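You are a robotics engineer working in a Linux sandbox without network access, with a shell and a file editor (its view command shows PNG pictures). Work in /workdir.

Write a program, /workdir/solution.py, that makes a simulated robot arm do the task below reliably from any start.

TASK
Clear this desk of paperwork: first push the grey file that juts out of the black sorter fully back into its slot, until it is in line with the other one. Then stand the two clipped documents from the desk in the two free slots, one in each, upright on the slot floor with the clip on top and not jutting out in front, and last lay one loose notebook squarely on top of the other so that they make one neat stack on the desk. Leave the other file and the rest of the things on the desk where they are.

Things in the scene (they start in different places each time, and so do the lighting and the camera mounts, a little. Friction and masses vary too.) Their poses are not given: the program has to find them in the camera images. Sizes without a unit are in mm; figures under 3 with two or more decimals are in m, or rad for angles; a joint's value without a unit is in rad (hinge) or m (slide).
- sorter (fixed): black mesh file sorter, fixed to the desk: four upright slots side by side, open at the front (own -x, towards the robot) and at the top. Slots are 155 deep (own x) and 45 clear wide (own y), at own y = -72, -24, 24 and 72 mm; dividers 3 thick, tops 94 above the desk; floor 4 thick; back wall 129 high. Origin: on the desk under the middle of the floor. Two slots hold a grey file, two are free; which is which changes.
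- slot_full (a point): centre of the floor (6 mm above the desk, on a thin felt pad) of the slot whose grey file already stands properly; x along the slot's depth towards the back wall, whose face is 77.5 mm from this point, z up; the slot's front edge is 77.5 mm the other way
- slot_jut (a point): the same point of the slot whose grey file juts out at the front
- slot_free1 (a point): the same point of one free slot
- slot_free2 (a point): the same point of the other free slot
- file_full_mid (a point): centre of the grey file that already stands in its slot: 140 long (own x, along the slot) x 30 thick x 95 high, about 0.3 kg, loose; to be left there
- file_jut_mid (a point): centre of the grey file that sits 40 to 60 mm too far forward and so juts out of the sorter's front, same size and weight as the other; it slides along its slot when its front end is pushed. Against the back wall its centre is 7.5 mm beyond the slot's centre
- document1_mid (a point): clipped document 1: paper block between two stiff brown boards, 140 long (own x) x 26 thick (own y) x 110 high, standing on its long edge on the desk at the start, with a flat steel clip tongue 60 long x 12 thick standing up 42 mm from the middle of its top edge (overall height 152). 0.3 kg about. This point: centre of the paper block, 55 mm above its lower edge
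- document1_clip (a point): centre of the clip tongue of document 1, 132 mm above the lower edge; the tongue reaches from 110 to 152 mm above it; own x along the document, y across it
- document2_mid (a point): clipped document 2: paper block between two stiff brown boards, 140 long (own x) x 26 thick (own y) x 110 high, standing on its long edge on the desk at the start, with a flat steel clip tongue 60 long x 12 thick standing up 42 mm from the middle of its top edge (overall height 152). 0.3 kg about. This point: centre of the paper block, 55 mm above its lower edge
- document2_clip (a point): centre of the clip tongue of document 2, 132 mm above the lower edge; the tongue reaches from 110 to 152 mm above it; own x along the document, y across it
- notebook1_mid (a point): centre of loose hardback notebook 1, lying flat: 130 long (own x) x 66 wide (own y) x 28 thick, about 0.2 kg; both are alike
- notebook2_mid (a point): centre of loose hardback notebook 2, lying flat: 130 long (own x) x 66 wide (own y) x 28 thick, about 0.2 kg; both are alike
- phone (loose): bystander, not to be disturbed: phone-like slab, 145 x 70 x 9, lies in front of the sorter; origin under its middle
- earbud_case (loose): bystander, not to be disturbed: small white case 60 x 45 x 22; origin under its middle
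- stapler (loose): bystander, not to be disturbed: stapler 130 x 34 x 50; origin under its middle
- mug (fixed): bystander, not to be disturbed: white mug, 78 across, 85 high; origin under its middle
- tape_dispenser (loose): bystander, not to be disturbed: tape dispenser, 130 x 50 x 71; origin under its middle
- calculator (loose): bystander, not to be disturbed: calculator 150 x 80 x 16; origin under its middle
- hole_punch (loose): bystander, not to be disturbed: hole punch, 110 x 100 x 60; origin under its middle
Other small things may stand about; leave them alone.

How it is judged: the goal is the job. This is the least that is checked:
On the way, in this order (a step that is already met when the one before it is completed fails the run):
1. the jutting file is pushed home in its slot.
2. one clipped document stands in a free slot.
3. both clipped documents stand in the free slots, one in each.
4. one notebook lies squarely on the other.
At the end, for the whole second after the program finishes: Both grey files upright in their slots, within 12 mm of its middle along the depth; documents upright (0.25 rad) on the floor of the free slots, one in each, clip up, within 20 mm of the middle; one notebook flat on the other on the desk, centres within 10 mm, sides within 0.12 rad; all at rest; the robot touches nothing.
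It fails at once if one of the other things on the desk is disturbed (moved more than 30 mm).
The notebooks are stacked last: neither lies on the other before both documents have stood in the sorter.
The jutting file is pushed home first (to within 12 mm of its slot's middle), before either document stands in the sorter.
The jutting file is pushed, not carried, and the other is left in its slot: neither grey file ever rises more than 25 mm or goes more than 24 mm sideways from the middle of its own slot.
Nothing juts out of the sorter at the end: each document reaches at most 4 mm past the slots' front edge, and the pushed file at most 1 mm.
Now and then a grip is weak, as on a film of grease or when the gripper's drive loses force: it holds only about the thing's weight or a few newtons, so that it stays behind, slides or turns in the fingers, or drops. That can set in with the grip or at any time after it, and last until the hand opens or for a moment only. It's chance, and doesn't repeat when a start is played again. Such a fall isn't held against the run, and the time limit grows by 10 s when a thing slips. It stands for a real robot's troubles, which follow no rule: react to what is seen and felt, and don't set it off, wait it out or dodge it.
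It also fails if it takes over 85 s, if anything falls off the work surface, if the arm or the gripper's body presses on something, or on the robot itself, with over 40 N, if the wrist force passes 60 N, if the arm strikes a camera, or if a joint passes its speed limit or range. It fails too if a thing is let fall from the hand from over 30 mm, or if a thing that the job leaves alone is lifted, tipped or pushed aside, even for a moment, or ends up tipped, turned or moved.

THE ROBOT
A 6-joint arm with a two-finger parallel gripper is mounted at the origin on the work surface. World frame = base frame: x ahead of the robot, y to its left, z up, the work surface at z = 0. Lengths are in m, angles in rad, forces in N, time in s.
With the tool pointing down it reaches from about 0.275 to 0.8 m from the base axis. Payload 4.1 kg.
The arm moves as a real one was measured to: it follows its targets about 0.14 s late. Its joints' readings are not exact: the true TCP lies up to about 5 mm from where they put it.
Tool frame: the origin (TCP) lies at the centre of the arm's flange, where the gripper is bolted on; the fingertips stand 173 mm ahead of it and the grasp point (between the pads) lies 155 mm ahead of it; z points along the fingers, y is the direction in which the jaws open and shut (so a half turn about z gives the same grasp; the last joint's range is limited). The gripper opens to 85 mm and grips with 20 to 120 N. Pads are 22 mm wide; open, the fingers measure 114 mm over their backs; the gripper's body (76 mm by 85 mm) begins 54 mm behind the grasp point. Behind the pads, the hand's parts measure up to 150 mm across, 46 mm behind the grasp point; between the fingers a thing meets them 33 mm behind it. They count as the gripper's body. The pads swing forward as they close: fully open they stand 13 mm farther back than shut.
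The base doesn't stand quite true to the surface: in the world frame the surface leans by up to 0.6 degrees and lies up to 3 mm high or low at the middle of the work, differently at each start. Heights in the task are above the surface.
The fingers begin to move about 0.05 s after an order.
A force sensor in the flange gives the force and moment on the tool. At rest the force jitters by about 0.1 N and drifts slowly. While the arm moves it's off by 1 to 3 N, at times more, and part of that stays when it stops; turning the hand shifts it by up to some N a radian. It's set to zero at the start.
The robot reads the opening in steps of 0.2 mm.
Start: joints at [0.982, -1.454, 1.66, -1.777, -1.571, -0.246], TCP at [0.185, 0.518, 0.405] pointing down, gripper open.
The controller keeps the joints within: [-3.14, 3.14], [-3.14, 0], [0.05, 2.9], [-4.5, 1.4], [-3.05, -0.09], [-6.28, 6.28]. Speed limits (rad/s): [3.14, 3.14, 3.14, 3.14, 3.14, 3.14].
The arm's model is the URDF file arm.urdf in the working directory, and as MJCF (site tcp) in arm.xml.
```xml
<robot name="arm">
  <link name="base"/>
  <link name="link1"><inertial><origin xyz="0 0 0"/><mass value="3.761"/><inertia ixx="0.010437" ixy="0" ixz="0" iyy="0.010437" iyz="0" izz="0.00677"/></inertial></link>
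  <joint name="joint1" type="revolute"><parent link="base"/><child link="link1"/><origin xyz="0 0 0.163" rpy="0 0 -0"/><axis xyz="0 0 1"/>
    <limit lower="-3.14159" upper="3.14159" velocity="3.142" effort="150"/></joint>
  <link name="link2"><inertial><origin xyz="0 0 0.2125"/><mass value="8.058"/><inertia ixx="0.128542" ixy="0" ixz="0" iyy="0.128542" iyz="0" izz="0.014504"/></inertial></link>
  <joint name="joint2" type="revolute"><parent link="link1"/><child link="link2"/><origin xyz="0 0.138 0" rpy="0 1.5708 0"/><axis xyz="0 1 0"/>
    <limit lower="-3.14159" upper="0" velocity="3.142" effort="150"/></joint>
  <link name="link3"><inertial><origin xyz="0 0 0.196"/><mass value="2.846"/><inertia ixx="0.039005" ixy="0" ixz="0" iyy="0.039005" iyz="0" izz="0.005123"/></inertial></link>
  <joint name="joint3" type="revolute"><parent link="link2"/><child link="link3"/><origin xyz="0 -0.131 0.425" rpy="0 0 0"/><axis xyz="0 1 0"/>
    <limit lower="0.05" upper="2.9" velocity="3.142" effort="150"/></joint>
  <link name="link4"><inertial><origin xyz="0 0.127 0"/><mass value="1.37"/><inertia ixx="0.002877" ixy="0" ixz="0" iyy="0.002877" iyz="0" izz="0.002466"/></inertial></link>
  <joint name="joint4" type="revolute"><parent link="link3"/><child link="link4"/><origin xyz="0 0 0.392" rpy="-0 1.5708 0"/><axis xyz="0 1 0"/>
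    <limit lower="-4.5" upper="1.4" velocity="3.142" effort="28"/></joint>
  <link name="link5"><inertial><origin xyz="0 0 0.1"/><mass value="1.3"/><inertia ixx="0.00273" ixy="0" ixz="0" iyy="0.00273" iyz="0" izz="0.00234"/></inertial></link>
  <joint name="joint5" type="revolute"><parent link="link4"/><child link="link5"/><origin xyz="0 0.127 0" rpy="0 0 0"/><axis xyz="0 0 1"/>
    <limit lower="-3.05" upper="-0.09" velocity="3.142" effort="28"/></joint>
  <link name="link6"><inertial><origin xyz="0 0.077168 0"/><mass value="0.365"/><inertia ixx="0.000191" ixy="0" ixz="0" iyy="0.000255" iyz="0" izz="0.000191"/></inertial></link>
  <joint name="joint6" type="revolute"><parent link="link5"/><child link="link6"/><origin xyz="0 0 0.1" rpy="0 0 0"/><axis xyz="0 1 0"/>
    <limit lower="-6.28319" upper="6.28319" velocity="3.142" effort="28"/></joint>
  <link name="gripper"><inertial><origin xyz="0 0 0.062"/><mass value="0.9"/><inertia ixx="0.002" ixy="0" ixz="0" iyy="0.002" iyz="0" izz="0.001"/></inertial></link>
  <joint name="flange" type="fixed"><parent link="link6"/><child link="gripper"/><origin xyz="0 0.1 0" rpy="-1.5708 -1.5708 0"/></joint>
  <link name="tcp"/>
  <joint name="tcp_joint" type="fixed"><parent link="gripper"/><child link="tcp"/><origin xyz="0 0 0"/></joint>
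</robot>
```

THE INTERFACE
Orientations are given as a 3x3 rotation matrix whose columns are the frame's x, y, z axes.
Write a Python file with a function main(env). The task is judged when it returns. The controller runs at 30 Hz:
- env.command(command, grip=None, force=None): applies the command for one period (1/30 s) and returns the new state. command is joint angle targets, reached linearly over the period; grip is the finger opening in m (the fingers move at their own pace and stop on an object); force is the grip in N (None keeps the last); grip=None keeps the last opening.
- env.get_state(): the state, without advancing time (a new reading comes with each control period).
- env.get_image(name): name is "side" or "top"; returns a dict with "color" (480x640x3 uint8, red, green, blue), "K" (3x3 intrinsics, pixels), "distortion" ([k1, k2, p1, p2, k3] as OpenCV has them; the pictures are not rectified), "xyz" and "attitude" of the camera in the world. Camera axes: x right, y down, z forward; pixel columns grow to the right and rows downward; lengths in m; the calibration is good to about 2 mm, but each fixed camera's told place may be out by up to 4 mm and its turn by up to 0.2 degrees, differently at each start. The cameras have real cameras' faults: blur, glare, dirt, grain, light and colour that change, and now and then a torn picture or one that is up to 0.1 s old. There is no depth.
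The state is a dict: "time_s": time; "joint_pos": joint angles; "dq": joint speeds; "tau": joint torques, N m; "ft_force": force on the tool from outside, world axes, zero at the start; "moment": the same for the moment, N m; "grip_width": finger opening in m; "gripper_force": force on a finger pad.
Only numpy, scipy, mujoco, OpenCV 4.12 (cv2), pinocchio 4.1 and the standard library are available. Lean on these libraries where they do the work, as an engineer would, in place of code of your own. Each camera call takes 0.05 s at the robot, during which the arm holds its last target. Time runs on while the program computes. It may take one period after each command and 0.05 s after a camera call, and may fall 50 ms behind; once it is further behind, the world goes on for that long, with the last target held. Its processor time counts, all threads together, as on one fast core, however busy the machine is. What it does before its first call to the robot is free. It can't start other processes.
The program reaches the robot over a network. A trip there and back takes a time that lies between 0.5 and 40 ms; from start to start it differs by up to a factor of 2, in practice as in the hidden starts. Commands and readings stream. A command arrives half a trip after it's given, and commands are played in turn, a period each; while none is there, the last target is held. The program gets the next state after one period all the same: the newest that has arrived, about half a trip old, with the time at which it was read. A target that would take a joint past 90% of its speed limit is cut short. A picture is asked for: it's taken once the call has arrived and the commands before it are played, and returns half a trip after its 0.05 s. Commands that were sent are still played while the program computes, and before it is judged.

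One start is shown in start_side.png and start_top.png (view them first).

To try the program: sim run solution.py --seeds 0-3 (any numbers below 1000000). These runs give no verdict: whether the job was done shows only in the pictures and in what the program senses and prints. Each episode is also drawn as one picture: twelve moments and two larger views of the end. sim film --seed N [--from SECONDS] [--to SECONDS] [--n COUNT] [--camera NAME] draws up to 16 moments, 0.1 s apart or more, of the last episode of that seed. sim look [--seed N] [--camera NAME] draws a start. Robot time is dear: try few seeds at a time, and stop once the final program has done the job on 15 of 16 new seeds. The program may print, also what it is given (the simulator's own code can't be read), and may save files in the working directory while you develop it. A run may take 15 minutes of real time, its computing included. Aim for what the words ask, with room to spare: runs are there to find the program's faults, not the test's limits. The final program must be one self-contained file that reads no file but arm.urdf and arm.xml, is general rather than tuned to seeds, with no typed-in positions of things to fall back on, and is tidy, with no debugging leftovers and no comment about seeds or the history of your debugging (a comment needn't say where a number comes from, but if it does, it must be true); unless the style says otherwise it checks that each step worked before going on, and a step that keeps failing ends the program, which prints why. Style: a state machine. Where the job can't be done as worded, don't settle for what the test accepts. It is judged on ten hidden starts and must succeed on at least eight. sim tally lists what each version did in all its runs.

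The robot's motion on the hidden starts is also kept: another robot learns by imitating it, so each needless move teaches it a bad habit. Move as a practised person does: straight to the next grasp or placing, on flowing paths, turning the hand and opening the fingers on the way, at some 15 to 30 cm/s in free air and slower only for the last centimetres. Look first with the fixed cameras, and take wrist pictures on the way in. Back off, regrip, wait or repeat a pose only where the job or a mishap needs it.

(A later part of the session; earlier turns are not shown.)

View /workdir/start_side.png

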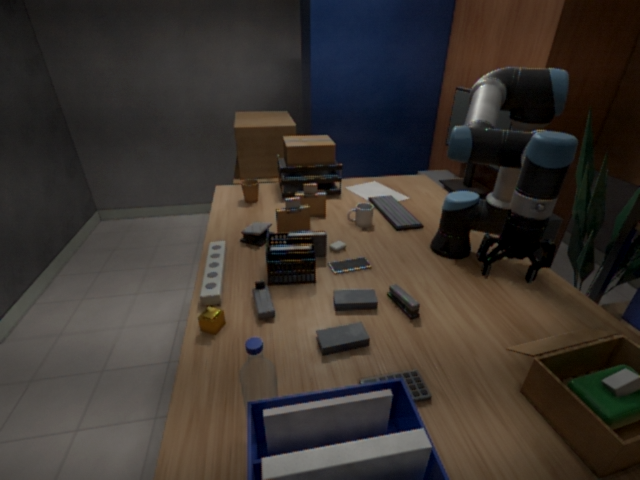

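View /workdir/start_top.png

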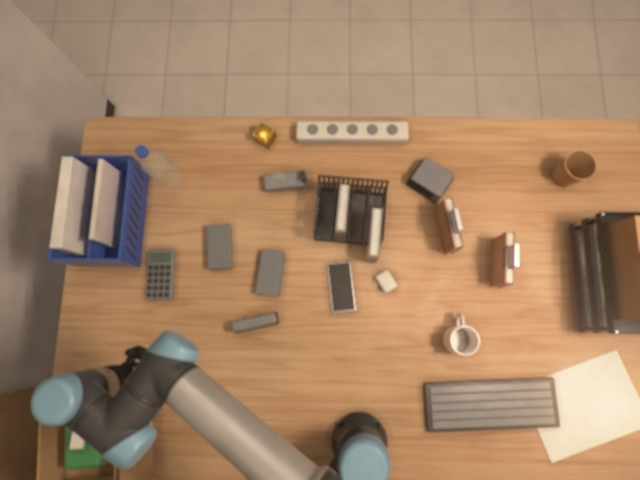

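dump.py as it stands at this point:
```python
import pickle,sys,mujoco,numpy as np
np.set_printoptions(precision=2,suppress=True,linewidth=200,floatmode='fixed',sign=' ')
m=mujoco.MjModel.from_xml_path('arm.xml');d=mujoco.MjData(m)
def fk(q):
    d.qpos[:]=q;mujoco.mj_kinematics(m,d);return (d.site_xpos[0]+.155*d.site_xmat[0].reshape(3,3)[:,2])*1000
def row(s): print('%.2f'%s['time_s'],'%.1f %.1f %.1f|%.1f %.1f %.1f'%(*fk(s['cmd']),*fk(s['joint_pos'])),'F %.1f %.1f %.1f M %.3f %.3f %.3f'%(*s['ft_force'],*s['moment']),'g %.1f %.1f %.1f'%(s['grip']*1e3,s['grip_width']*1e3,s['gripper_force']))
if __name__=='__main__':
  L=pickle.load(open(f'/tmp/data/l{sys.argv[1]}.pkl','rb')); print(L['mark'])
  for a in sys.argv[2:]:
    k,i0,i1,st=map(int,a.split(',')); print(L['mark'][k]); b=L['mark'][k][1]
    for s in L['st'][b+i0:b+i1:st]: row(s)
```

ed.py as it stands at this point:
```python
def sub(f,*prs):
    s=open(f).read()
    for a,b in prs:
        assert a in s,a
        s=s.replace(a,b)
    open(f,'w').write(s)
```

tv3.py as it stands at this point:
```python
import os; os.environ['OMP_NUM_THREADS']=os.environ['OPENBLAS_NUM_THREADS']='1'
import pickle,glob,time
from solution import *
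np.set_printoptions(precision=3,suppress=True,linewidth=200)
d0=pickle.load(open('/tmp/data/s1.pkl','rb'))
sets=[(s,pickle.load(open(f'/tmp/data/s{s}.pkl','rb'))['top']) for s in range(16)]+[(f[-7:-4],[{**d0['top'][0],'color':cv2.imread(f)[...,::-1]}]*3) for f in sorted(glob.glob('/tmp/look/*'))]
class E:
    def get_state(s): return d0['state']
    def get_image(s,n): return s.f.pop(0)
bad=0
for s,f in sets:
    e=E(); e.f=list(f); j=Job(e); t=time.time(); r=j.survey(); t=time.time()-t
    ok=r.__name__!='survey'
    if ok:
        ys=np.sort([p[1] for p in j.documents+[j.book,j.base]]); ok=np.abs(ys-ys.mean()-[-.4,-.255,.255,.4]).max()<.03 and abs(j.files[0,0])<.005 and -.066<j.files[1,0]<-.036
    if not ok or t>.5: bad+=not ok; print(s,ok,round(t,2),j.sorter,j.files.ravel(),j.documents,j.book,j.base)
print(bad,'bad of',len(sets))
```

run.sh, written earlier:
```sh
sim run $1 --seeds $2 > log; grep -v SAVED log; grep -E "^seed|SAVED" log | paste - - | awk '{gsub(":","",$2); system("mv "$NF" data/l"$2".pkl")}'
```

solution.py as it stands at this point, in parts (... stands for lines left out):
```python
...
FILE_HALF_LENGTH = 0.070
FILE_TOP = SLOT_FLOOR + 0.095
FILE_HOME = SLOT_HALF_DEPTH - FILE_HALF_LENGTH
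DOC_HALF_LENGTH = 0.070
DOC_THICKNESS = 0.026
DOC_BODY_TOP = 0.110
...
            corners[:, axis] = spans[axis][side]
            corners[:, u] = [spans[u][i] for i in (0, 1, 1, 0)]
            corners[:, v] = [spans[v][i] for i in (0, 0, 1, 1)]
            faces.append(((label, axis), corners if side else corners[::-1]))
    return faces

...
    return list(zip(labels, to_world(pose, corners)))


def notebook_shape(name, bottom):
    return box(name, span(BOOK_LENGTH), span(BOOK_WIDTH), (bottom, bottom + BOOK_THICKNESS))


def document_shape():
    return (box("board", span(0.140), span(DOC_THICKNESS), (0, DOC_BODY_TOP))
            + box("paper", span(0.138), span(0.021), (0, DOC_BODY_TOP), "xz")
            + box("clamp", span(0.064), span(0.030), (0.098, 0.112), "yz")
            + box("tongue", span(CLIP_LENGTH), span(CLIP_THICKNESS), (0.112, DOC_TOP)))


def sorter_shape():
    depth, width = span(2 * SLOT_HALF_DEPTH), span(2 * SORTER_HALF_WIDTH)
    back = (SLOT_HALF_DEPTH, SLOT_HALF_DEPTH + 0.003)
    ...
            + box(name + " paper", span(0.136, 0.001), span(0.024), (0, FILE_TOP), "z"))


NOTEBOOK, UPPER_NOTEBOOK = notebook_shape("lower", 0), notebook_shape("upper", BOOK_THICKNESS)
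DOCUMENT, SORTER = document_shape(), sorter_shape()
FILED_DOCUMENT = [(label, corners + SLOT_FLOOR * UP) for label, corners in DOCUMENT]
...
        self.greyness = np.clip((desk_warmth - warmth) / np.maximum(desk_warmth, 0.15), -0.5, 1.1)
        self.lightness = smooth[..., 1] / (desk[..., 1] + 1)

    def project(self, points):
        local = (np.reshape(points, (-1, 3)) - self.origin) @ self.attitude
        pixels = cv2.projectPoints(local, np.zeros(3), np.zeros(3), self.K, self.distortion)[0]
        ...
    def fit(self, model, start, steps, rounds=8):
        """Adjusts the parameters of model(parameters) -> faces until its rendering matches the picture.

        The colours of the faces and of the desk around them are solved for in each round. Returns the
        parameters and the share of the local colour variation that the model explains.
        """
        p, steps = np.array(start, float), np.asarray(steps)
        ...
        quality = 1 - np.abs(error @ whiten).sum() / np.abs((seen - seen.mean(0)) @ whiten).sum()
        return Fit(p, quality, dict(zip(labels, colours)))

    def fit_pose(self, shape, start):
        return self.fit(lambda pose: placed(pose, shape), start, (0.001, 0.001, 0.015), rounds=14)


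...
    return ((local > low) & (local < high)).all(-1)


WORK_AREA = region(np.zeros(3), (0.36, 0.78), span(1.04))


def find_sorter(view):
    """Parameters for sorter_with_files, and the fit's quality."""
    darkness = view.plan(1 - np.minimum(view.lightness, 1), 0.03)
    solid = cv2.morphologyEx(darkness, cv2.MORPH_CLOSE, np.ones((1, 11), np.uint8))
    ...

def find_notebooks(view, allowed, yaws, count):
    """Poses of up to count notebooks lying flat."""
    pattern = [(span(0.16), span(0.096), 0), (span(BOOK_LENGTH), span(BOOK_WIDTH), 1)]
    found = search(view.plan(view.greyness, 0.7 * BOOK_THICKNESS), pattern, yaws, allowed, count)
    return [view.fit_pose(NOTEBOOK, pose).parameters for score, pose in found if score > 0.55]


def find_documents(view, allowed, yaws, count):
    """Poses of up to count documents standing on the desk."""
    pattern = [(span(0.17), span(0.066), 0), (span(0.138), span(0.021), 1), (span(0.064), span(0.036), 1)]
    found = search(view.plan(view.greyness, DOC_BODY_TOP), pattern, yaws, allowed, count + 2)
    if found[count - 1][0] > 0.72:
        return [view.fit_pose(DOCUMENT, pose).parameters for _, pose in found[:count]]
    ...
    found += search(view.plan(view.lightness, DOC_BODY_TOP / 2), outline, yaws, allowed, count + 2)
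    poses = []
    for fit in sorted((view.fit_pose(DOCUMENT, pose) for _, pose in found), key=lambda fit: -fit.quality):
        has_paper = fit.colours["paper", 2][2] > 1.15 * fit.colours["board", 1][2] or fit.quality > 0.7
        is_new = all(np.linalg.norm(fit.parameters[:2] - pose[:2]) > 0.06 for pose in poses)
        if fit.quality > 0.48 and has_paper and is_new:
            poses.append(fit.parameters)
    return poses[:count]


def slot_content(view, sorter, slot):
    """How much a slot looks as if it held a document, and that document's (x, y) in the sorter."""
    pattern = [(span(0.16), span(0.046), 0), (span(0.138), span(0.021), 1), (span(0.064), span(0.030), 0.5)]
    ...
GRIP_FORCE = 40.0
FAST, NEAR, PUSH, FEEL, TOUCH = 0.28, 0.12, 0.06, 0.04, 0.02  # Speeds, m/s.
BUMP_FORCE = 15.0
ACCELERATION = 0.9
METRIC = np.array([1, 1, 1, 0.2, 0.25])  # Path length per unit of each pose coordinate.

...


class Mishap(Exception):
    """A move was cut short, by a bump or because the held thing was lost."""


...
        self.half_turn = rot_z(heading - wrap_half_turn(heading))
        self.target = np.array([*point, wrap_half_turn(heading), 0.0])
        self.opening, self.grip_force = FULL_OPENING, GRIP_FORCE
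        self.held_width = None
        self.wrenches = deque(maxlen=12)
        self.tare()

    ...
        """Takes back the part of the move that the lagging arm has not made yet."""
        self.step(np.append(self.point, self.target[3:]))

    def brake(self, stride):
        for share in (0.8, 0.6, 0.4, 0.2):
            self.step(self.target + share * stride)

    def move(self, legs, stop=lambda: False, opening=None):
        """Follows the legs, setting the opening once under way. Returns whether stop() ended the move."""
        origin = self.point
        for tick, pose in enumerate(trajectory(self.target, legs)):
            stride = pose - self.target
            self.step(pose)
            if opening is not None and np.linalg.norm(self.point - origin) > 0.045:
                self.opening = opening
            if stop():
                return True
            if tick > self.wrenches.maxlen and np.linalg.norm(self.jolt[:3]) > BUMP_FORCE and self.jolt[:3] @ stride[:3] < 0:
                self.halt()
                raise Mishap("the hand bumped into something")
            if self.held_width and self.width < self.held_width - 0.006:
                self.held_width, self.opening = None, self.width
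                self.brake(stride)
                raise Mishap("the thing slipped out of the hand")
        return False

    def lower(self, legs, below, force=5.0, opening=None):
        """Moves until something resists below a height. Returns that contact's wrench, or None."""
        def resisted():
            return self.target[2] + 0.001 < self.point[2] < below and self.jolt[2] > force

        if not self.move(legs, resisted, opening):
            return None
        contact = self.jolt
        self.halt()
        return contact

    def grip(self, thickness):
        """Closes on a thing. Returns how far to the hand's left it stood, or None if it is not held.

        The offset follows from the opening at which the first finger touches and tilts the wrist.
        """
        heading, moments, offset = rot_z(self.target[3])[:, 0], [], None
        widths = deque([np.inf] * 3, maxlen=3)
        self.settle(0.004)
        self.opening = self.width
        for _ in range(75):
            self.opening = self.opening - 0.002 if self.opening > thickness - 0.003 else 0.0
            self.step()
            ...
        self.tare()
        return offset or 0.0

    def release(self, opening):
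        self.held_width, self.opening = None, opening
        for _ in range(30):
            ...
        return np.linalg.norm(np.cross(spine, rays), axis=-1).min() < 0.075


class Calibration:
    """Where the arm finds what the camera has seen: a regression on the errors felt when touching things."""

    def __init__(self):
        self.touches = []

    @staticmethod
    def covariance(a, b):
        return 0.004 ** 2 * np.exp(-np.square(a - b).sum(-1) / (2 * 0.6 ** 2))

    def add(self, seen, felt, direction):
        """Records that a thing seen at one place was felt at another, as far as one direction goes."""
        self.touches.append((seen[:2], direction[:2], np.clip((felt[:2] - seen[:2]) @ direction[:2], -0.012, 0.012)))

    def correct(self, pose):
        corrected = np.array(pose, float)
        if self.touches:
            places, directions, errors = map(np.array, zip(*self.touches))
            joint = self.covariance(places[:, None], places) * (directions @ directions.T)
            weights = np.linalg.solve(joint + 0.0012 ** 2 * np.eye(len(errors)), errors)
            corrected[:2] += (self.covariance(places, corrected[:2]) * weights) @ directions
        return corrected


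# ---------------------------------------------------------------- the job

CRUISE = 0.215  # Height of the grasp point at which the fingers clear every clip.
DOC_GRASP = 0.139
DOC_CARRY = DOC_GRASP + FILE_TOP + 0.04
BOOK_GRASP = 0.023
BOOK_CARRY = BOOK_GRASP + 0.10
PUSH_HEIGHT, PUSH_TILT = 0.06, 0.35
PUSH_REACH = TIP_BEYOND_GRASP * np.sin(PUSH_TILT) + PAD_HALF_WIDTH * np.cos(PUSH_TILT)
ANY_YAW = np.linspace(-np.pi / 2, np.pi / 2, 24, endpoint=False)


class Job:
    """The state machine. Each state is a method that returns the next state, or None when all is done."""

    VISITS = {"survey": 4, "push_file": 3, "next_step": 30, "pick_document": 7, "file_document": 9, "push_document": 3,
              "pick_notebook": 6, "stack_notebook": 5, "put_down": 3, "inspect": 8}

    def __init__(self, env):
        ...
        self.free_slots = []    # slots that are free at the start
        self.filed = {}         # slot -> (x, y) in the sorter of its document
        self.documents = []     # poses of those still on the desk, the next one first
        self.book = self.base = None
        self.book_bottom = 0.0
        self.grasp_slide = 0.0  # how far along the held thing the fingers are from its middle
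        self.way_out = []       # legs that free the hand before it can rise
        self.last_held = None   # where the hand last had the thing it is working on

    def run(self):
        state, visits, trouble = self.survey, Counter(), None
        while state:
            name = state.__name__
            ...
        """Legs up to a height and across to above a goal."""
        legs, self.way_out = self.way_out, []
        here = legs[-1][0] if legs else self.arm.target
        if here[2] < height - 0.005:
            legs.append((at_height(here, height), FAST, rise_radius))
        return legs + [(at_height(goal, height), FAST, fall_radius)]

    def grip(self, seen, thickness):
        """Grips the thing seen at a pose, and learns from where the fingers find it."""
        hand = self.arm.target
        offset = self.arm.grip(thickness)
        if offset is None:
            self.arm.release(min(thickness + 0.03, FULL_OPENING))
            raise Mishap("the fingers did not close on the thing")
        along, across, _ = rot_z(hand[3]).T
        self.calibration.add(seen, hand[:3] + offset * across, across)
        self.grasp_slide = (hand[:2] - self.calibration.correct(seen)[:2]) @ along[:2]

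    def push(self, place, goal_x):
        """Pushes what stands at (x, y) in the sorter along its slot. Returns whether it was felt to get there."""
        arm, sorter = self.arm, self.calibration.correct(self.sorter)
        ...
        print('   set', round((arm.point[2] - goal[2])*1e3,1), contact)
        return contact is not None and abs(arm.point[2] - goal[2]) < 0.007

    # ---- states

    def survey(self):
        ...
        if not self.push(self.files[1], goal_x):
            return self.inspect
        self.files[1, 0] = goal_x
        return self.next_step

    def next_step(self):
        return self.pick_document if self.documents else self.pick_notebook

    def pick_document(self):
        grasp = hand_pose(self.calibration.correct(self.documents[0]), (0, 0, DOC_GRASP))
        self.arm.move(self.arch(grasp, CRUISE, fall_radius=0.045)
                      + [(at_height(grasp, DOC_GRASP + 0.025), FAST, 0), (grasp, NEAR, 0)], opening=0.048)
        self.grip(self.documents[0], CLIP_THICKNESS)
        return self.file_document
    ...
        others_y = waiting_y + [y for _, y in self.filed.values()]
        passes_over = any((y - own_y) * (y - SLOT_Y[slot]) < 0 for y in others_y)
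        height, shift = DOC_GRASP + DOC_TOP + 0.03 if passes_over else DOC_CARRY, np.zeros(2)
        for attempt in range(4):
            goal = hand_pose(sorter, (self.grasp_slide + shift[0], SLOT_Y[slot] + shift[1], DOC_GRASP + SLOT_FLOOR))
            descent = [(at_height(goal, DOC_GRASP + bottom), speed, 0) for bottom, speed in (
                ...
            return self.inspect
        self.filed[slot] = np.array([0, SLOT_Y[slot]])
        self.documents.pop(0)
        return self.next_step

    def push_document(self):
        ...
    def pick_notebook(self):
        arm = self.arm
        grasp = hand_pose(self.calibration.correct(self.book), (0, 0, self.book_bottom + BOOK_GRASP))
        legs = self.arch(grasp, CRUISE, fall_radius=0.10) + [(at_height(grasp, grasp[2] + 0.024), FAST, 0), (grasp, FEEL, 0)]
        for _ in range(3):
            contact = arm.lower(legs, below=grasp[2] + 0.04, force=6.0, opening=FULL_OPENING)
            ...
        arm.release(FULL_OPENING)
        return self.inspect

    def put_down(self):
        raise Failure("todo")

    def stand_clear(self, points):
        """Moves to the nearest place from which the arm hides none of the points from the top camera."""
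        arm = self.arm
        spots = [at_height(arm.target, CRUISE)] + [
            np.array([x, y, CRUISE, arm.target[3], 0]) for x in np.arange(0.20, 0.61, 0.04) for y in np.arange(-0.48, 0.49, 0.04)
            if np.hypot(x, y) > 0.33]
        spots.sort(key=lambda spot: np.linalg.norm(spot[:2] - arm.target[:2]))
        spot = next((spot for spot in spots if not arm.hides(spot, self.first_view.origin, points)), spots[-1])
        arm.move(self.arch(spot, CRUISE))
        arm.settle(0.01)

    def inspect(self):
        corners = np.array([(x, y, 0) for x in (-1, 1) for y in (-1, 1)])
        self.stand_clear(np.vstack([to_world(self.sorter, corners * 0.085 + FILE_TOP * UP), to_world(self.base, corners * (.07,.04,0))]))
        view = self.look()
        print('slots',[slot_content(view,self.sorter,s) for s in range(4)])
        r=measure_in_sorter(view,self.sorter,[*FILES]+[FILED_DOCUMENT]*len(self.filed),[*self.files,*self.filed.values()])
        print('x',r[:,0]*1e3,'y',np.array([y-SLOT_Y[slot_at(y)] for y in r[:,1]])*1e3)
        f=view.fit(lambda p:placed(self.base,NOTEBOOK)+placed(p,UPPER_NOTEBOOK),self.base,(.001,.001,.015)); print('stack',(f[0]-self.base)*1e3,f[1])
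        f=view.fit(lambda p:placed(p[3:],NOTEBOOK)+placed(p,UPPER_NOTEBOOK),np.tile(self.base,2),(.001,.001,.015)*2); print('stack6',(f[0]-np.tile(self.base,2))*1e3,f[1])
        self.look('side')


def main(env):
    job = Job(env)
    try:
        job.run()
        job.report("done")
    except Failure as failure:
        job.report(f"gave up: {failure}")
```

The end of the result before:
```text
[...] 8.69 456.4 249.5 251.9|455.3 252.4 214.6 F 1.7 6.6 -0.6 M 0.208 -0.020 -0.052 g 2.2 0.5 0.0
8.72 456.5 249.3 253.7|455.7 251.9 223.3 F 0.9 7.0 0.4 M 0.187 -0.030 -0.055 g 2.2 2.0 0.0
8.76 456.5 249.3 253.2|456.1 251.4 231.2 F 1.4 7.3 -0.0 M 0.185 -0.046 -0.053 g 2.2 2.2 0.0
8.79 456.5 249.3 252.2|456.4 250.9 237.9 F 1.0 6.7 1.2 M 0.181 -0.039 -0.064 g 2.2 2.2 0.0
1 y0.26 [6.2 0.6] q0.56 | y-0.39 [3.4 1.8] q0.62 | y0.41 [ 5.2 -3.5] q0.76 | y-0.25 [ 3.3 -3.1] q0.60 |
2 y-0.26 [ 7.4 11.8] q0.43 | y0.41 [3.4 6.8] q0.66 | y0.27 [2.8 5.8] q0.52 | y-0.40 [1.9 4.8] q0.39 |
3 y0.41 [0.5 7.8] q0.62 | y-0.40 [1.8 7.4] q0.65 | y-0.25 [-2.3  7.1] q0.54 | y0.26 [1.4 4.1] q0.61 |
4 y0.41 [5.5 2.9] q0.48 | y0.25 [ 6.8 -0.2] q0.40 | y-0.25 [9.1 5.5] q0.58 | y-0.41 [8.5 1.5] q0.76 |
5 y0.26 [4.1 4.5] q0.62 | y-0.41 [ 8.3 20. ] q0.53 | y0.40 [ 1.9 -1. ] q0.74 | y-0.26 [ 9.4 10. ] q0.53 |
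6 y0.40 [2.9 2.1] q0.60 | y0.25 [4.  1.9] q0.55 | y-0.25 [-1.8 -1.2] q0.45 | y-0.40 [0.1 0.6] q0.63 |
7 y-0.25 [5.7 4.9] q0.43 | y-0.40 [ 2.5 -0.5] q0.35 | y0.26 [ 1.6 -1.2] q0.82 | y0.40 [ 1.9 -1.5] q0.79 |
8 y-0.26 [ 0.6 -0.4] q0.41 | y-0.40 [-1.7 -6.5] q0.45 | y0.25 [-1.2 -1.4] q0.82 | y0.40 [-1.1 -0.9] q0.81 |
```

```bash
cd /workdir; cat > cal.py <<'E'
import os; os.environ['OMP_NUM_THREADS']=os.environ['OPENBLAS_NUM_THREADS']='1'
import pickle
from solution import *
from dump import fk
np.set_printoptions(precision=2,suppress=True,linewidth=200)
T={1:[7.6,-.8,-3.2,-5.4],2:[.3,.7,3.2,2.4],3:[8.1,1.2,6.2,1.4],4:[5.9,5.2,5.9,2.8],5:[3.8,1.3,-5.6,-2.1],6:[4.3,5.7,6.1,2.9],7:[9.4,1.1,.5,5.],8:[4,1.6,2,6.8]}
X={1:[-1.2,3.5],2:[.9,-2.8],3:[2.9,-1.8],4:[-2.8,-2.9],5:[-2.9,3.9],6:[2,-4.3],7:[2.9,4],8:[1.9,3.4]}
def B(p): r=np.hypot(*p[:2]); return np.array([[p[0]/r,-p[1],1,0],[p[1]/r,p[0],0,1]])
A=[];b=[]
for s in T:
    d=pickle.load(open(f'/tmp/data/s{s}.pkl','rb'))
    class E:
        def get_state(s): return d['state']
        def get_image(s,n): return d['top'].pop()
    j=Job(E()); j.survey()
    A.append(rot_z(j.sorter[2])[:2,0]@B(j.sorter))
    for p in j.documents+[j.book]: A.append(rot_z(p[2])[:2,1]@B(p))
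    for p in j.documents: A.append((B(p)-B(j.sorter))[0])
    b+=T[s]+X[s]
A=np.array(A);b=np.array(b)
for k in (2,4):
    x=np.linalg.lstsq(A[:,:k],b)[0]; print(x,np.sqrt(np.mean(b**2)),np.std(b-A[:,:k]@x)); print((b-A[:,:k]@x).reshape(-1,6))
for s in (2,4,6,8):
    L=pickle.load(open(f'/tmp/data/l{s}.pkl','rb'))
    for n,i in L['mark']:
        if n in('file_document','stack_notebook'):
            m=np.array([t['moment'][0] for t in L['st'][i-18:i]]); print(s,n[:4],m-m[0])
            if n[0]=='s': print('     w',np.array([t['grip_width'] for t in L['st'][i-18:i]])*1e3, L['st'][i-1]['ft_force'][2]-L['st'][i-18]['ft_force'][2],L['st'][i-1]['gripper_force'])
    if s>4:
        v=View([{**f,'color':cv2.imdecode(f['color'],1)} for n,_,f in L['im'] if n=='top'][-3:]); base=L['job']['base']
        U=notebook_shape('lower',.028)
        for off in (0,.008,-.008):
          f=v.fit(lambda p:placed(p[3:],NOTEBOOK)+placed(p,U),np.tile(base,2)+[0,0,0,off,off,0],(.001,.001,.015)*2); print('stack6',(f[0]-np.tile(base,2))*1e3,f[1])
E
python3 cal.py
```

```text
[ 4.55  4.77] 4.0681179104511385 2.5232557558908035
[[ 2.96 -5.22 -3.46 -7.17  0.33  2.49]
 [-4.07  1.12 -2.16 -2.24  0.29  0.18]
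 [ 3.40  2.37  0.75  0.61  2.11  1.22]
 [ 1.67  0.67  0.91  1.97 -1.04  0.10]
 [-0.51 -3.07 -4.56 -3.35 -1.28  2.81]
 [-0.50  1.20  0.76  3.83  3.63 -1.36]
 [ 4.60  1.49  0.10  0.91  2.27  3.15]
 [-0.87  2.30  1.94  2.09  1.36  2.65]]
[ 3.86  6.64  1.21 -1.31] 4.0681179104511385 2.455852871924966
[[ 2.51 -4.63 -3.70 -7.39  0.69  1.54]
 [-4.62  1.30 -1.42 -1.55 -0.27  0.83]
 [ 2.85  2.49  1.51  0.56  1.24  1.88]
 [ 1.15  1.46  1.75  1.95 -0.67  0.68]
 [-1.01 -2.49 -4.45 -3.49 -0.89  1.88]
 [-1.04  1.68  1.55  4.13  4.07 -0.74]
 [ 4.08  1.70 -0.20  1.67  1.74  2.26]
 [-1.42  2.54  1.72  2.59  0.83  1.77]]
2 file [ 0.00 -0.01 -0.00 -0.00 -0.00  0.00 -0.01 -0.00 -0.00  0.00 -0.00 -0.01 -0.00  0.02  0.05  0.43  0.08  0.08]
2 file [ 0.00  0.00 -0.00 -0.00 -0.01  0.00  0.00 -0.00  0.00 -0.00 -0.00  0.00  0.04 -0.01  0.68 -0.11 -0.04 -0.02]
2 stac [ 0.00 -0.00  0.00  0.00  0.00  0.00 -0.00  0.00  0.00  0.00  0.00  0.00  0.00  0.00 -0.22 -0.03 -0.06 -0.07]
     w [ 84.91  84.91  84.91  84.91  84.91  83.41  81.42  79.43  77.44  75.45  73.45  71.46  69.47  67.48  65.49  64.74  64.49  64.49] 7.323780799982136 42.03830301761627
4 file [ 0.00 -0.00  0.00  0.00 -0.00  0.00  0.00 -0.00 -0.00  0.00  0.26  0.01  0.01  0.01 -0.18  0.45 -0.06 -0.05]
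6 file [ 0.00 -0.00 -0.00  0.01  0.01  0.01  0.01  0.01  0.01 -0.13  0.03  0.06  0.09 -0.03  1.19 -0.06 -0.03 -0.02]
6 file [ 0.00 -0.00  0.00 -0.00  0.16 -0.00 -0.03 -0.03 -0.04 -0.02  0.03  0.26 -0.00  0.21  0.43  1.35  0.15 -0.03]
6 stac [ 0.00  0.00  0.00 -0.00  0.02  0.10 -0.00  0.01  0.04  0.09  0.12  0.12  0.12  0.11  0.69  0.39  0.42  0.42]
     w [ 84.91  84.91  84.91  84.91  84.91  83.41  81.42  79.43  77.44  75.45  73.45  71.46  69.47  67.48  65.49  64.74  64.74  64.74] 6.565073431862081 42.18554198741913
stack6 [  0.37  -0.02 -15.37  -1.32  -1.32  -5.71] 0.7599273677601701
stack6 [ -0.50   0.01 -14.91  -0.93  -1.37  -9.09] 0.7571419124154337
stack6 [ -0.25  -0.02 -24.79  -3.00  -1.55  -4.93] 0.7634023815949044
8 file [ 0.00  0.00  0.00  0.00  0.01  0.01  0.01 -0.00  0.00  0.00 -0.00 -0.00  0.01  0.05 -0.06 -0.56 -0.05 -0.04]
8 file [ 0.00 -0.00 -0.01 -0.00 -0.00 -0.00 -0.00 -0.01 -0.01 -0.00 -0.01 -0.01 -0.00 -0.00 -0.05 -0.16 -0.04 -0.04]
8 stac [ 0.00  0.01  0.00  0.00 -0.00  0.00  0.00  0.01  0.00  0.51  0.02 -0.00 -0.01 -0.00 -0.16 -0.00 -0.04 -0.03]
     w [ 84.91  84.91  84.91  84.91  84.91  83.41  81.42  79.43  77.44  75.45  73.45  71.46  69.47  67.48  65.49  64.49  64.49  64.49] 7.824360007603576 42.16806650161743
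stack6 [ 1.43 -1.26 -8.30  1.00 -0.06  7.81] 0.815250925477077
stack6 [ -0.15  -3.72   4.75   7.35   6.60 -10.09] 0.7922234832306234
stack6 [ 1.43 -1.27 -8.39  1.09 -0.07  8.22] 0.8153856727479578
```

```bash
cd /workdir; python3 - <<'E'
from ed import sub
def cut(f,a,b,new):
    s=open(f).read(); i=s.index(a); j=s.index(b,i) if b else len(s); open(f,'w').write(s[:i]+new+s[j:])
# ---- vision
sub('vis.py',('def notebook_shape(name, bottom):\n    return box(name,','def notebook_shape(bottom):\n    return box("cover",'),('notebook_shape("lower", 0), notebook_shape("upper", BOOK_THICKNESS)','notebook_shape(0), notebook_shape(BOOK_THICKNESS)'),
('def sorter_shape():','''def fallen_document_shape(level):
    """A document lying flat, with its origin under the clip and its x axis pointing to its lower edge."""
    body, middle = (CLIP_HEIGHT - DOC_BODY_TOP, CLIP_HEIGHT), level + DOC_THICKNESS / 2
    return (box("tongue", (CLIP_HEIGHT - DOC_TOP, body[0]), span(CLIP_LENGTH), span(CLIP_THICKNESS, middle))
            + box("board", body, span(DOC_LENGTH), span(DOC_THICKNESS, middle))
            + box("clamp", (body[0] - 0.002, body[0] + 0.012), span(0.064), span(0.030, middle), "z"))


def sorter_shape():'''),("DOC_HALF_LENGTH = 0.070","DOC_LENGTH = 0.140"),('box("board", span(0.140)','box("board", span(DOC_LENGTH)'),
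('''    pattern = [(span(0.16), span(0.096), 0), (span(BOOK_LENGTH), span(BOOK_WIDTH), 1)]
    found = search(view.plan(view.greyness, 0.7 * BOOK_THICKNESS), pattern,''','''    found = search(view.plan(view.greyness, 0.7 * BOOK_THICKNESS), NOTEBOOK_PATTERN,'''),
('''    pattern = [(span(0.17), span(0.066), 0), (span(0.138), span(0.021), 1), (span(0.064), span(0.036), 1)]
    found = search(view.plan(view.greyness, DOC_BODY_TOP), pattern,''','''    found = search(view.plan(view.greyness, DOC_BODY_TOP), DOCUMENT_PATTERN,'''),
('''WORK_AREA = region(np.zeros(3), (0.36, 0.78), span(1.04))
''','''def around(point, radius):
    return np.linalg.norm(GRID - point[:2], axis=-1) < radius


WORK_AREA = region(np.zeros(3), (0.36, 0.78), span(1.04))
ANY_YAW = np.linspace(-np.pi / 2, np.pi / 2, 24, endpoint=False)
NOTEBOOK_PATTERN = [(span(0.16), span(0.096), 0), (span(BOOK_LENGTH), span(BOOK_WIDTH), 1)]
DOCUMENT_PATTERN = [(span(0.17), span(0.066), 0), (span(0.138), span(0.021), 1), (span(0.064), span(0.036), 1)]
'''),
("    def project(self",'''    def new_greyness(self, earlier):
        """Greyness where the picture differs from an earlier view."""
        change = np.abs(self.greyness - earlier.greyness) + np.abs(self.lightness - earlier.lightness)
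        return self.greyness * np.clip(5 * cv2.GaussianBlur(change, (0, 0), 1) - 1, 0, 1)

    def project(self'''),
("""Returns the
        parameters and the share of the local colour variation that the model explains.""","""The fit's
        quality is the share of the local colour variation that the model explains."""),
('"""Parameters for sorter_with_files, and the fit\'s quality."""','"""The fit of sorter_with_files."""'),
("def slot_content",'''def find_dropped_document(view, earlier, old_pose, lost_at, sorter):
    """(pose, None) of a document that stands, (pose, level) of one that lies flat, or None."""
    fresh, nearby = view.new_greyness(earlier), around(lost_at, 0.25)
    standing = (search(view.plan(view.greyness, DOC_BODY_TOP), DOCUMENT_PATTERN, ANY_YAW, around(old_pose, 0.04), 1)
                + search(view.plan(fresh, DOC_BODY_TOP), DOCUMENT_PATTERN, ANY_YAW,
                         nearby & ~region(sorter, span(0.24), span(0.21)), 1))
    for pose in [pose for score, pose in standing if score > 0.55] + [old_pose]:
        fit = view.fit_pose(DOCUMENT, pose)
        if is_standing_document(fit):
            return fit.parameters, None
    clip = [(span(0.09), span(0.09), 0), (span(0.056), span(0.056), 1)]
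    lying = []
    for level, allowed in ((0.0, ~region(sorter, span(0.19), span(0.23))), (FILE_TOP, region(sorter, span(0.26), span(0.34)))):
        if not (allowed & nearby).any():
            continue
        shape = fallen_document_shape(level)
        for score, pose in search(view.plan(fresh, level + 0.02), clip, ANY_YAW[:12], allowed & nearby, 2):
            if score > 0.5:
                rough = [view.fit_pose(shape, pose + (0, 0, turn), rounds=3) for turn in np.arange(8) * np.pi / 4]
                fit = view.fit_pose(shape, max(rough, key=lambda fit: fit.quality).parameters)
                middle = to_local(sorter, to_world(fit.parameters, (CLIP_HEIGHT - DOC_BODY_TOP / 2, 0, 0)))
                if (np.abs(middle) < (SLOT_HALF_DEPTH, SORTER_HALF_WIDTH)).all() == (level > 0):
                    lying.append((fit.quality, fit.parameters, level))
    print('   lying',lying)
    best = max(lying, key=lambda found: found[0], default=(0,))
    return best[1:] if best[0] > 0.4 else None


def find_dropped_notebook(view, earlier, old_pose, lost_at, base):
    """The pose of a notebook that lies on the desk, clear of the base notebook, or None."""
    clear = ~region(base, span(0.20), span(0.12))
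    for layer, allowed in ((view.greyness, around(old_pose, 0.10)), (view.new_greyness(earlier), around(lost_at, 0.20))):
        score, pose = search(view.plan(layer, 0.7 * BOOK_THICKNESS), NOTEBOOK_PATTERN, ANY_YAW, allowed & clear, 1)[0]
        if score > 0.68:
            return view.fit_pose(NOTEBOOK, pose).parameters
    return None


def measure_stack(view, earlier, base):
    """Poses of the upper and the lower notebook."""
    def model(p):
        return placed(p[3:], NOTEBOOK) + placed(p[:3], UPPER_NOTEBOOK)

    upper = np.maximum(view.plan(view.new_greyness(earlier), 2 * BOOK_THICKNESS),
                       0.5 * region(base, span(BOOK_LENGTH), span(BOOK_WIDTH)))
    starts = base, search(upper, NOTEBOOK_PATTERN, base[2] + ANY_YAW, around(base, 0.10), 1)[0][1]
    fits = [view.fit(model, np.append(start, base), (0.001, 0.001, 0.015) * 2) for start in starts]
    return (fits[1] if fits[1].quality > fits[0].quality + 0.03 else fits[0]).parameters.reshape(2, 3)


def slot_content'''),
("def fit_pose(self, shape, start):","def fit_pose(self, shape, start, rounds=14):"),("0.015), rounds=14)","0.015), rounds)"),
('''        has_paper = fit.colours["paper", 2][2] > 1.15 * fit.colours["board", 1][2] or fit.quality > 0.7
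''',''),("fit.quality > 0.48 and has_paper and is_new","is_new and is_standing_document(fit)"),
("def find_documents",'''def is_standing_document(fit):
    paper, board = fit.colours["paper", "z"], fit.colours["board", "y"]
    return fit.quality > 0.7 or (fit.quality > 0.5 and paper[2] > 1.15 * board[2])


def find_documents'''),("faces.append(((label, axis),",'faces.append(((label, "xyz"[axis]),'))
# ---- arm
cut('arm.py','    def brake','    def lower','''    def brake(self, stride):
        """Runs out sideways while returning to the height at which the arm is."""
        climb = (self.point[2] + 0.003 - self.target[2]) / 3
        for share in (0.75, 0.5, 0.25):
            self.step(at_height(self.target + share * stride, self.target[2] + climb))

    def move(self, legs, stop=lambda: False, opening=None):
        """Follows the legs, setting the opening once under way. Returns whether stop() ended the move."""
        origin = self.point
        for tick, pose in enumerate(trajectory(self.target, legs)):
            stride = pose - self.target
            self.step(pose)
            if opening is not None and (origin[2] > CRUISE - 0.01 or np.linalg.norm(self.point - origin) > 0.045):
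                self.opening = opening
            if stop():
                return True
            force = self.jolt[:3]
            if tick > self.wrenches.maxlen and np.linalg.norm(force) > BUMP_FORCE and force @ stride[:3] < 0:
                self.halt()
                raise Mishap("the hand bumped into something")
            if self.held_width:
                self.watch_grip(stride)
        return False

    def watch_grip(self, stride):
        if self.width < self.held_width - 0.004:
            self.held_width, self.opening = None, min(self.held_width + 0.018, FULL_OPENING)
            self.brake(stride)
            raise Mishap("the thing slipped out of the hand")
        just_lifted = stride[2] > 0 and np.linalg.norm(self.point - self.gripped_at[:3]) < 0.05
        if just_lifted and self.state["gripper_force"] < 0.5 * self.grip_force:
            self.brake(stride)
            raise Mishap("the grip is giving way")

''')
cut('arm.py','        heading, moments, offset','    def release','''        heading, moments, widths = rot_z(self.target[3])[:, 0], [], []
        self.settle(0.004)
        self.opening = self.width
        for _ in range(75):
            self.opening = self.opening - 0.0015 if self.opening > thickness - 0.003 else 0.0
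            self.step()
            moments.append(self.wrench[3:] @ heading)
            widths.append(self.width)
            if self.opening == 0 and len(widths) > 5 and widths[-3] - self.width < 0.0005:
                break
        if abs(self.width - thickness) > 0.005:
            return None
        self.held_width, self.gripped_at = self.width, self.target
        self.tare()
        tilts = np.clip(moments - np.median(moments[:6]), -0.5, 0.5)[:-2]
        touching = np.flatnonzero(np.abs(tilts) > 0.04)
        if not touching.size:
            return 0.0
        return np.sign(tilts[touching].sum()) * max(widths[touching[0]] - thickness, 0) / 2

''')
cut('arm.py','class Calibration',None,'''class Calibration:
    """Where the arm finds what the camera has seen: a steady bias, plus a regression on what the fingers feel."""

    REACH_BIAS, SWING_BIAS = 0.0045, 0.005  # m outwards, rad about the base

    def __init__(self):
        self.touches = []

    @staticmethod
    def covariance(a, b):
        return 0.003 ** 2 * np.exp(-np.square(a - b).sum(-1) / (2 * 0.7 ** 2))

    def bias(self, place):
        x, y = place[:2]
        return self.REACH_BIAS * np.array([x, y]) / np.hypot(x, y) + self.SWING_BIAS * np.array([-y, x])

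    def add(self, seen, felt, direction):
        """Records that a thing seen at one place was felt at another, as far as one direction goes."""
        error = (felt[:2] - seen[:2] - self.bias(seen)) @ direction[:2]
        self.touches.append((seen[:2].copy(), direction[:2], np.clip(error, -0.010, 0.010)))

    def correct(self, pose):
        shift = self.bias(pose)
        if self.touches:
            places, directions, errors = map(np.array, zip(*self.touches))
            joint = self.covariance(places[:, None], places) * (directions @ directions.T)
            weights = np.linalg.solve(joint + 0.0016 ** 2 * np.eye(len(errors)), errors)
            shift += (self.covariance(places, pose[:2]) * weights) @ directions
        return pose + np.append(shift, 0)
''')
sub('arm.py',("        self.held_width = None\n        self.wrenches","        self.held_width = self.gripped_at = None\n        self.wrenches"),("ACCELERATION = 0.9","CRUISE = 0.215  # Height of the grasp point at which the fingers clear every clip.\nACCELERATION = 0.9"),
("by a bump or because the held thing was lost","by a bump or by a failing grip"))
# ---- job
sub('job.py',("CRUISE = 0.215  # Height of the grasp point at which the fingers clear every clip.\n",""),("ANY_YAW = np.linspace(-np.pi / 2, np.pi / 2, 24, endpoint=False)\n","RAISE_TILT = 0.65  # The hand leans this far to take a fallen document, and the rest of a right angle after it.\n"),
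('"next_step": 30, ',''),('"push_document": 3,\n              ','"push_document": 3,\n              "raise_document": 3, '),
("return self.next_step\n","return self.next_pick()\n"),
('''    def next_step(self):
        return self.pick_document if self.documents else self.pick_notebook

''',''),
("    # ---- states",'''    def stand_clear(self, points):
        """Moves to the nearest place from which the arm hides none of the points from the top camera."""
        arm = self.arm
        yaw = np.clip(arm.target[3], -1.0, 1.0)
        spots = [np.array([x, y, CRUISE, yaw, 0]) for x in np.arange(0.20, 0.61, 0.04)
                 for y in np.arange(-0.48, 0.49, 0.04) if np.hypot(x, y) > 0.33]
        spots.sort(key=lambda spot: np.linalg.norm(spot[:2] - arm.target[:2]))
        spot = next((spot for spot in spots if not arm.hides(spot, self.first_view.origin, points)),
                    min(spots, key=lambda spot: spot[0] + spot[1]))
        legs = self.arch(spot, CRUISE)
        midway = (arm.target + spot) / 2
        if np.hypot(*midway[:2]) < 0.36:
            legs.insert(-1, (np.array([0.40, midway[1], CRUISE, yaw, 0]), FAST, 0.15))
        arm.move(legs)
        arm.settle(0.01)

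    def next_pick(self):
        return self.pick_document if self.documents else self.pick_notebook

    # ---- states'''),
("state, visits, trouble = self.survey, Counter(), None","state, visits = self.survey, Counter()"),
('''        if here[2] < height - 0.005:
''','''        if here[2] < height - 0.005:
'''),
("        self.grasp_slide = (hand[:2] - self.calibration.correct(seen)[:2]) @ along[:2]\n","""        self.grasp_slide = (hand[:2] - self.calibration.correct(seen)[:2]) @ along[:2]
        seen[:2] -= offset * across[:2]  # The fingers have drawn it to their middle.
"""),
("    def grip(self, seen",'''    def approach(self, grasp, fall_radius, speed):
        """Legs to a grasp from above. There are none to speak of if the open hand is there already."""
        if np.linalg.norm(grasp - self.arm.target) < 0.015:
            return [(self.arm.target, speed, 0)]
        return self.arch(grasp, CRUISE, 0.05, fall_radius) + [(at_height(grasp, grasp[2] + 0.024), FAST, 0), (grasp, speed, 0)]

    def grip(self, seen'''),
('''self.arm.move(self.arch(grasp, CRUISE, fall_radius=0.045)
                      + [(at_height(grasp, DOC_GRASP + 0.025), FAST, 0), (grasp, NEAR, 0)], opening=0.048)''','self.arm.move(self.approach(grasp, 0.045, NEAR), opening=CLIP_THICKNESS + FINGER_ROOM)'),
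("legs = self.arch(grasp, CRUISE, fall_radius=0.10) + [(at_height(grasp, grasp[2] + 0.024), FAST, 0), (grasp, FEEL, 0)]","legs = self.approach(grasp, 0.10, FEEL)"),
("thickness + 0.03,","thickness + FINGER_ROOM,"),("DOC_GRASP = 0.139","FINGER_ROOM = 0.032\nDOC_GRASP = 0.139"),
("for attempt in range(4)","for _ in range(4)"),
("        self.book = self.base = None\n        self.book_bottom = 0.0\n","""        self.fallen = None      # (pose, level) of a document that lies flat
        self.book = None        # pose of the notebook to move
        self.book_bottom = 0.0  # and the height at which it lies
        self.base = None        # pose of the notebook that stays
"""),
("        self.last_held = None   # where the hand last had the thing it is working on","        self.last_held = self.arm.point  # where the hand last had hold of something"))
cut('job.py','    def put_down','def main','''    def put_down(self):
        """Puts the held thing back where it was taken, for a fresh grip."""
        arm, home = self.arm, self.arm.gripped_at
        legs = self.arch(home, arm.target[2] + 0.04, 0.02, 0.03) if np.linalg.norm(home[:2] - arm.target[:2]) > 0.04 else []
        legs += [(at_height(home, np.clip(arm.target[2], home[2], home[2] + 0.03)), NEAR, 0),
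                 (at_height(home, home[2] - 0.002), FEEL, 0)]
        arm.lower(legs, below=home[2] + 0.04, force=8.0)
        arm.settle()
        arm.release(min(arm.held_width + FINGER_ROOM, FULL_OPENING))
        self.last_held = arm.point
        if home[4] or arm.point[2] > home[2] + 0.02:
            return self.inspect
        arm.move([(home, NEAR, 0)])
        return self.next_pick()

    def raise_document(self):
        """Takes a fallen document by the ends of its clip, and stands it up where it stood before."""
        arm, (clip, level) = self.arm, self.fallen
        clip, stand = self.calibration.correct(clip), self.calibration.correct(self.documents[0])
        heading = wrap_half_turn(clip[2])
        sense = np.cos(heading - clip[2])
        grasp = np.array([*clip[:2], level + 0.023, heading, sense * RAISE_TILT])
        grasp[:3] -= 0.007 * rot_z(clip[2])[:, 0]
        if arm.lower(self.approach(grasp, 0.05, FEEL), below=CRUISE - 0.03, opening=FULL_OPENING) is not None:
            raise Mishap("the fingers do not get around the fallen document's clip")
        if arm.grip(CLIP_LENGTH, force=2.5 * GRIP_FORCE) is None:
            arm.release(FULL_OPENING)
            raise Mishap("the fingers did not close on the fallen document's clip")
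        goal = np.array([*stand[:2], CLIP_HEIGHT + 0.007, heading + wrap_half_turn(stand[2] + np.pi / 2 - heading),
                         sense * (RAISE_TILT - np.pi / 2)])
        goal[:3] += 0.010 * sense * rot_z(goal[3])[:, 0]
        descent = [(at_height(goal, goal[2] + above), speed, 0) for above, speed in ((0.025, FAST), (0.005, FEEL), (-0.02, TOUCH))]
        arm.lower(self.arch(goal, DOC_CARRY + 0.02) + descent, below=goal[2] + 0.06)
        arm.release(FULL_OPENING)
        self.last_held = arm.point
        return self.inspect

    def inspect(self):
        """Looks at how things stand, and goes on with the first step that is not done."""
        square = np.array([(x, y, 0) for x in (-1, 0, 1) for y in (-1, 0, 1)])
        focus = self.documents[0] if self.documents else self.base
        is_on_base = not self.documents and np.linalg.norm(self.last_held[:2] - self.base[:2]) < 0.03
        points = [to_world(self.sorter, 0.085 * square + FILE_TOP * UP), to_world(focus, square * (0.07, 0.04, 0))]
        if not is_on_base:
            points.append(0.12 * square + self.last_held * (1, 1, 0))
        self.stand_clear(np.vstack(points))
        view = self.look()

        contents = [slot_content(view, self.sorter, slot) for slot in range(4)]
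        taken = [slot for slot in self.free_slots if contents[slot][0] > (0.35 if slot in self.filed else 0.55)]
        places = measure_in_sorter(view, self.sorter, [*FILES] + [FILED_DOCUMENT] * len(taken),
                                   [contents[slot][1] for slot in [slot_at(y) for _, y in self.files] + taken])
        print('   scores',np.array([c[0] for c in contents]),'x',places[:,0]*1e3,'y',np.array([y-SLOT_Y[slot_at(y)] for y in places[:,1]])*1e3)
        if not set(self.filed) <= set(taken):
            raise Failure("a filed document is no longer seen in its slot")
        newly_filed = len(taken) > len(self.filed)
        self.files, self.filed = places[:2], dict(zip(taken, places[2:]))
        if newly_filed:
            self.documents.pop(0)
        if self.files[1, 0] < min(self.files[0, 0], 0) - 0.006:
            return self.push_file
        if any(x < DOC_LENGTH / 2 - SLOT_HALF_DEPTH for x, _ in self.filed.values()):
            return self.push_document
        if newly_filed:
            return self.next_pick()
        return self.locate_document(view) if self.documents else self.check_stack(view, is_on_base)

    def locate_document(self, view):
        found = find_dropped_document(view, self.first_view, self.documents[0], self.last_held, self.sorter)
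        if found is None:
            self.report("inspect: the document is not seen standing or lying flat")
            return self.inspect
        pose, level = found
        if level is None:
            self.documents[0] = pose
            return self.pick_document
        self.fallen = found
        return self.raise_document

    def check_stack(self, view, is_on_base):
        loose = find_dropped_notebook(view, self.first_view, self.book, self.last_held, self.base)
        if loose is not None:
            self.book, self.book_bottom, self.base = loose, 0.0, view.fit_pose(NOTEBOOK, self.base).parameters
            return self.pick_notebook
        upper, lower = measure_stack(view, self.first_view, self.base)
        print('   stack',(upper-self.base)*1e3,(lower-self.base)*1e3)
        # The lower notebook is mostly hidden now, so its earlier pose holds unless it has clearly moved.
        if np.linalg.norm(lower[:2] - self.base[:2]) > 0.006 or abs(lower[2] - self.base[2]) > 0.08:
            self.base = lower
        offset, twist = np.linalg.norm(upper[:2] - self.base[:2]), abs(wrap_half_turn(upper[2] - self.base[2]))
        self.report(f"inspect: the upper notebook is off by {1000 * offset:.1f} mm and {twist:.3f} rad")
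        if offset > 0.006 or twist > 0.07:
            self.book, self.book_bottom = upper, BOOK_THICKNESS if offset < 0.03 else 0.6 * BOOK_THICKNESS
            return self.pick_notebook
        if not is_on_base and np.linalg.norm(self.last_held[:2] - self.base[:2]) > 0.10:
            raise Failure("the dropped notebook is not seen anywhere")
        return None


''')
sub('arm.py',("def grip(self, thickness):","def grip(self, thickness, force=GRIP_FORCE):"),("        self.opening = self.width\n        for","        self.opening, self.grip_force = self.width, force\n        for"))
E
cat vis.py arm.py job.py > solution.py; python3 tv3.py | grep -v True; cat solution.py logw.py > dev.py; bash run.sh dev.py 9-14 | grep -v drawn
```

```text
0 bad of 96
seed 9: ran (30.26 s, 0.96 s of it while the program computed)
  peaks (forces smoothed over 0.04 s; joint_speed as a share of its limit): {'wrist_N': 19.22, 'joint_speed': 0.3}
  printed:
       set -2.0 [-2.0176 -0.0626 11.1068  0.0148  0.7715 -0.0032]
       set -2.0 [-2.8969 -0.2872 13.4136  0.1981  0.7196  0.0189]
       set -0.0 [-1.4532 -1.3167 10.2323 -0.0097  0.3647 -0.0021]
       scores [0.8086 0.7882 0.8011 0.7916] x [ 0.0408 -0.1328 -1.5693  0.2189] y [-0.5081 -0.6805  1.3319  0.2755]
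       stack [ 0.1466  0.0498 -4.0128] [ 0.5937 -1.0471 -0.2145]
     28.2 s  inspect: the upper notebook is off by 0.2 mm and 0.004 rad
     28.2 s  done
    survey@0 push_file@0 pick_document@130 file_document@233 pick_document@361 file_document@465 pick_notebook@598 stack_notebook@706 inspect@774
    touch [(0.07, -6.9), (-0.24, -1.5), (-0.4, -0.3), (0.27, -1.1)]
seed 10: ran (30.62 s, 0.89 s of it while the program computed)
  peaks (forces smoothed over 0.04 s; joint_speed as a share of its limit): {'wrist_N': 20.66, 'joint_speed': 0.31}
  printed:
       set -1.3 [-5.2961  0.4202 18.7958  0.1787  1.4146 -0.003 ]
       set 0.4 [-2.8032  0.4539  5.2901  0.0434  0.5367  0.0038]
       set 3.3 [-3.0149 -0.8182 13.0056  0.0198  0.7919  0.0271]
       scores [0.8132 0.7798 0.823  0.7893] x [ 1.6809 -0.395   1.1287 -0.1455] y [-0.2989 -2.5864 -0.1037  0.4074]
       stack [  3.1814   1.009  -13.6075] [ 0.1159  0.1887 -7.1268]
     28.6 s  inspect: the upper notebook is off by 3.3 mm and 0.014 rad
     28.6 s  done
    survey@0 push_file@0 pick_document@130 file_document@220 pick_document@338 file_document@444 pick_notebook@575 stack_notebook@667 inspect@791
    touch [(0.09, -2.4), (0.26, 1.8), (-0.41, 0.5), (-0.26, 1.0)]
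seed 11: ran (45.97 s, 1.95 s of it while the program computed)
  peaks (forces smoothed over 0.04 s; joint_speed as a share of its limit): {'wrist_N': 46.98, 'joint_speed': 0.34}
  printed:
       set 0.9 [-2.6849  0.1535 10.8976 -0.0014  0.5248 -0.0054]
       set -1.2 [-1.3672  1.1712  5.4933  0.1382  0.6728  0.0127]
       set -2.3 [-2.3423 -2.9284 14.5934 -0.3231  0.8136  0.0296]
       scores [0.7213 0.7545 0.7667 0.7574] x [-3.4858 -4.2339 -3.0905 -2.8603] y [-0.4169 -2.1582 -1.4471 -1.8516]
     35.7 s  pick_notebook: the fingers did not close on the thing
       scores [0.7218 0.727  0.7572 0.7387] x [-3.9244 -4.8806 -3.5134 -2.9613] y [-0.1938 -1.9849 -0.9702 -1.7788]
       stack [-3.2995 -6.4372 11.1446] [ -2.6484  -1.6087 -13.7415]
     37.8 s  inspect: the upper notebook is off by 7.2 mm and 0.011 rad
       set 9.1 [-11.918   -7.0032  35.1337  -1.7817   2.9173  -0.0165]
       scores [0.7405 0.7417 0.7763 0.756 ] x [-2.3536 -3.7581 -1.3792 -0.7704] y [-0.1122 -2.1689 -1.196  -1.8406]
       stack [ 1.0335 -2.7671 -1.172 ] [-2.324  -1.3921 15.346 ]
     44.0 s  inspect: the upper notebook is off by 3.0 mm and 0.001 rad
     44.0 s  done
    survey@0 push_file@0 pick_document@150 file_document@252 pick_document@367 file_document@476 pick_notebook@612 stack_notebook@707 inspect@845 pick_notebook@893 inspect@1024 pick_notebook@1086 stack_notebook@1172 inspect@1207
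    touch [(-0.06, 2.5), (0.26, -1.2), (-0.41, -1.0), (-0.26, 0.6), (0.41, -2.1)]
seed 12: ran (32.32 s, 0.98 s of it while the program computed)
  peaks (forces smoothed over 0.04 s; joint_speed as a share of its limit): {'wrist_N': 22.33, 'joint_speed': 0.31}
  printed:
       set -0.2 [-4.9627  1.1308 16.7256  0.122   1.2922  0.0128]
       set 1.3 [-4.0179  0.6558 18.1412  0.1289  1.1969 -0.0113]
       set -3.4 [-2.688  -1.4548 12.0785 -0.1122  0.7451  0.0452]
       scores [0.7996 0.8323 0.8372 0.8234] x [-1.3648 -1.5479  1.6586  0.7759] y [-3.0842 -2.9628 -0.086   0.3348]
       stack [ 1.8428  1.0062 -2.3079] [ -0.651    0.7017 -14.6089]
     30.3 s  inspect: the upper notebook is off by 2.1 mm and 0.002 rad
     30.3 s  done
    survey@0 push_file@0 pick_document@146 file_document@236 pick_document@364 file_document@450 pick_notebook@566 stack_notebook@684 inspect@833
    touch [(-0.09, -1.7), (-0.26, -0.9), (0.26, -1.3), (-0.4, -0.5)]
seed 13: ran (32.57 s, 0.88 s of it while the program computed)
  peaks (forces smoothed over 0.04 s; joint_speed as a share of its limit): {'wrist_N': 28.18, 'joint_speed': 0.32}
  printed:
       set 0.3 [-1.7966  0.0668  9.5998  0.0644  0.4489  0.0007]
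       set -2.0 [-2.4259  0.2451 11.5911  0.0539  0.571  -0.0044]
       set 10.1 [ 0.7731 -0.6787  5.2695 -0.0284 -0.0191  0.0128]
       scores [0.8038 0.8375 0.8094 0.8106] x [2.302  5.1313 0.7167 0.7351] y [0.3657 0.6184 0.3079 0.8839]
       stack [ 0.311   2.6633 -9.0346] [-2.2096  0.7119 -4.6447]
     30.6 s  inspect: the upper notebook is off by 2.7 mm and 0.009 rad
     30.6 s  done
    survey@0 push_file@0 pick_document@145 file_document@251 pick_document@387 file_document@489 pick_notebook@625 stack_notebook@726 inspect@849
    touch [(-0.06, 0.2), (-0.4, 0.0), (0.41, -0.0), (-0.25, 0.8)]
seed 14: stopped at 30.93 s: the force at the wrist passed 60 N (30.93 s, 0.83 s of it while the program computed)
  peaks (forces smoothed over 0.04 s; joint_speed as a share of its limit): {'wrist_N': 66.59, 'joint_speed': 0.35}
  printed:
       set -1.1 [-2.9457  0.4884 12.3445  0.0416  0.9208  0.0059]
       set -0.8 [-4.4127  0.6762 16.7712  0.2356  1.0619  0.0112]
       set 0.1 [-5.0995 -2.9458 14.8736 -0.5693  1.1864  0.012 ]
       scores [0.7335 0.7848 0.7997 0.7754] x [ 1.7683  1.3434  0.7455 -0.0415] y [-3.5889 -6.7985  0.9464  0.6318]
    survey@0 push_file@0 pick_document@137 file_document@242 pick_document@367 file_document@474 pick_notebook@613 stack_notebook@718 inspect@788 pick_notebook@836
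    touch [(0.07, 1.8), (-0.25, -2.1), (-0.4, -1.5), (0.25, -3.1)]
6 run
```

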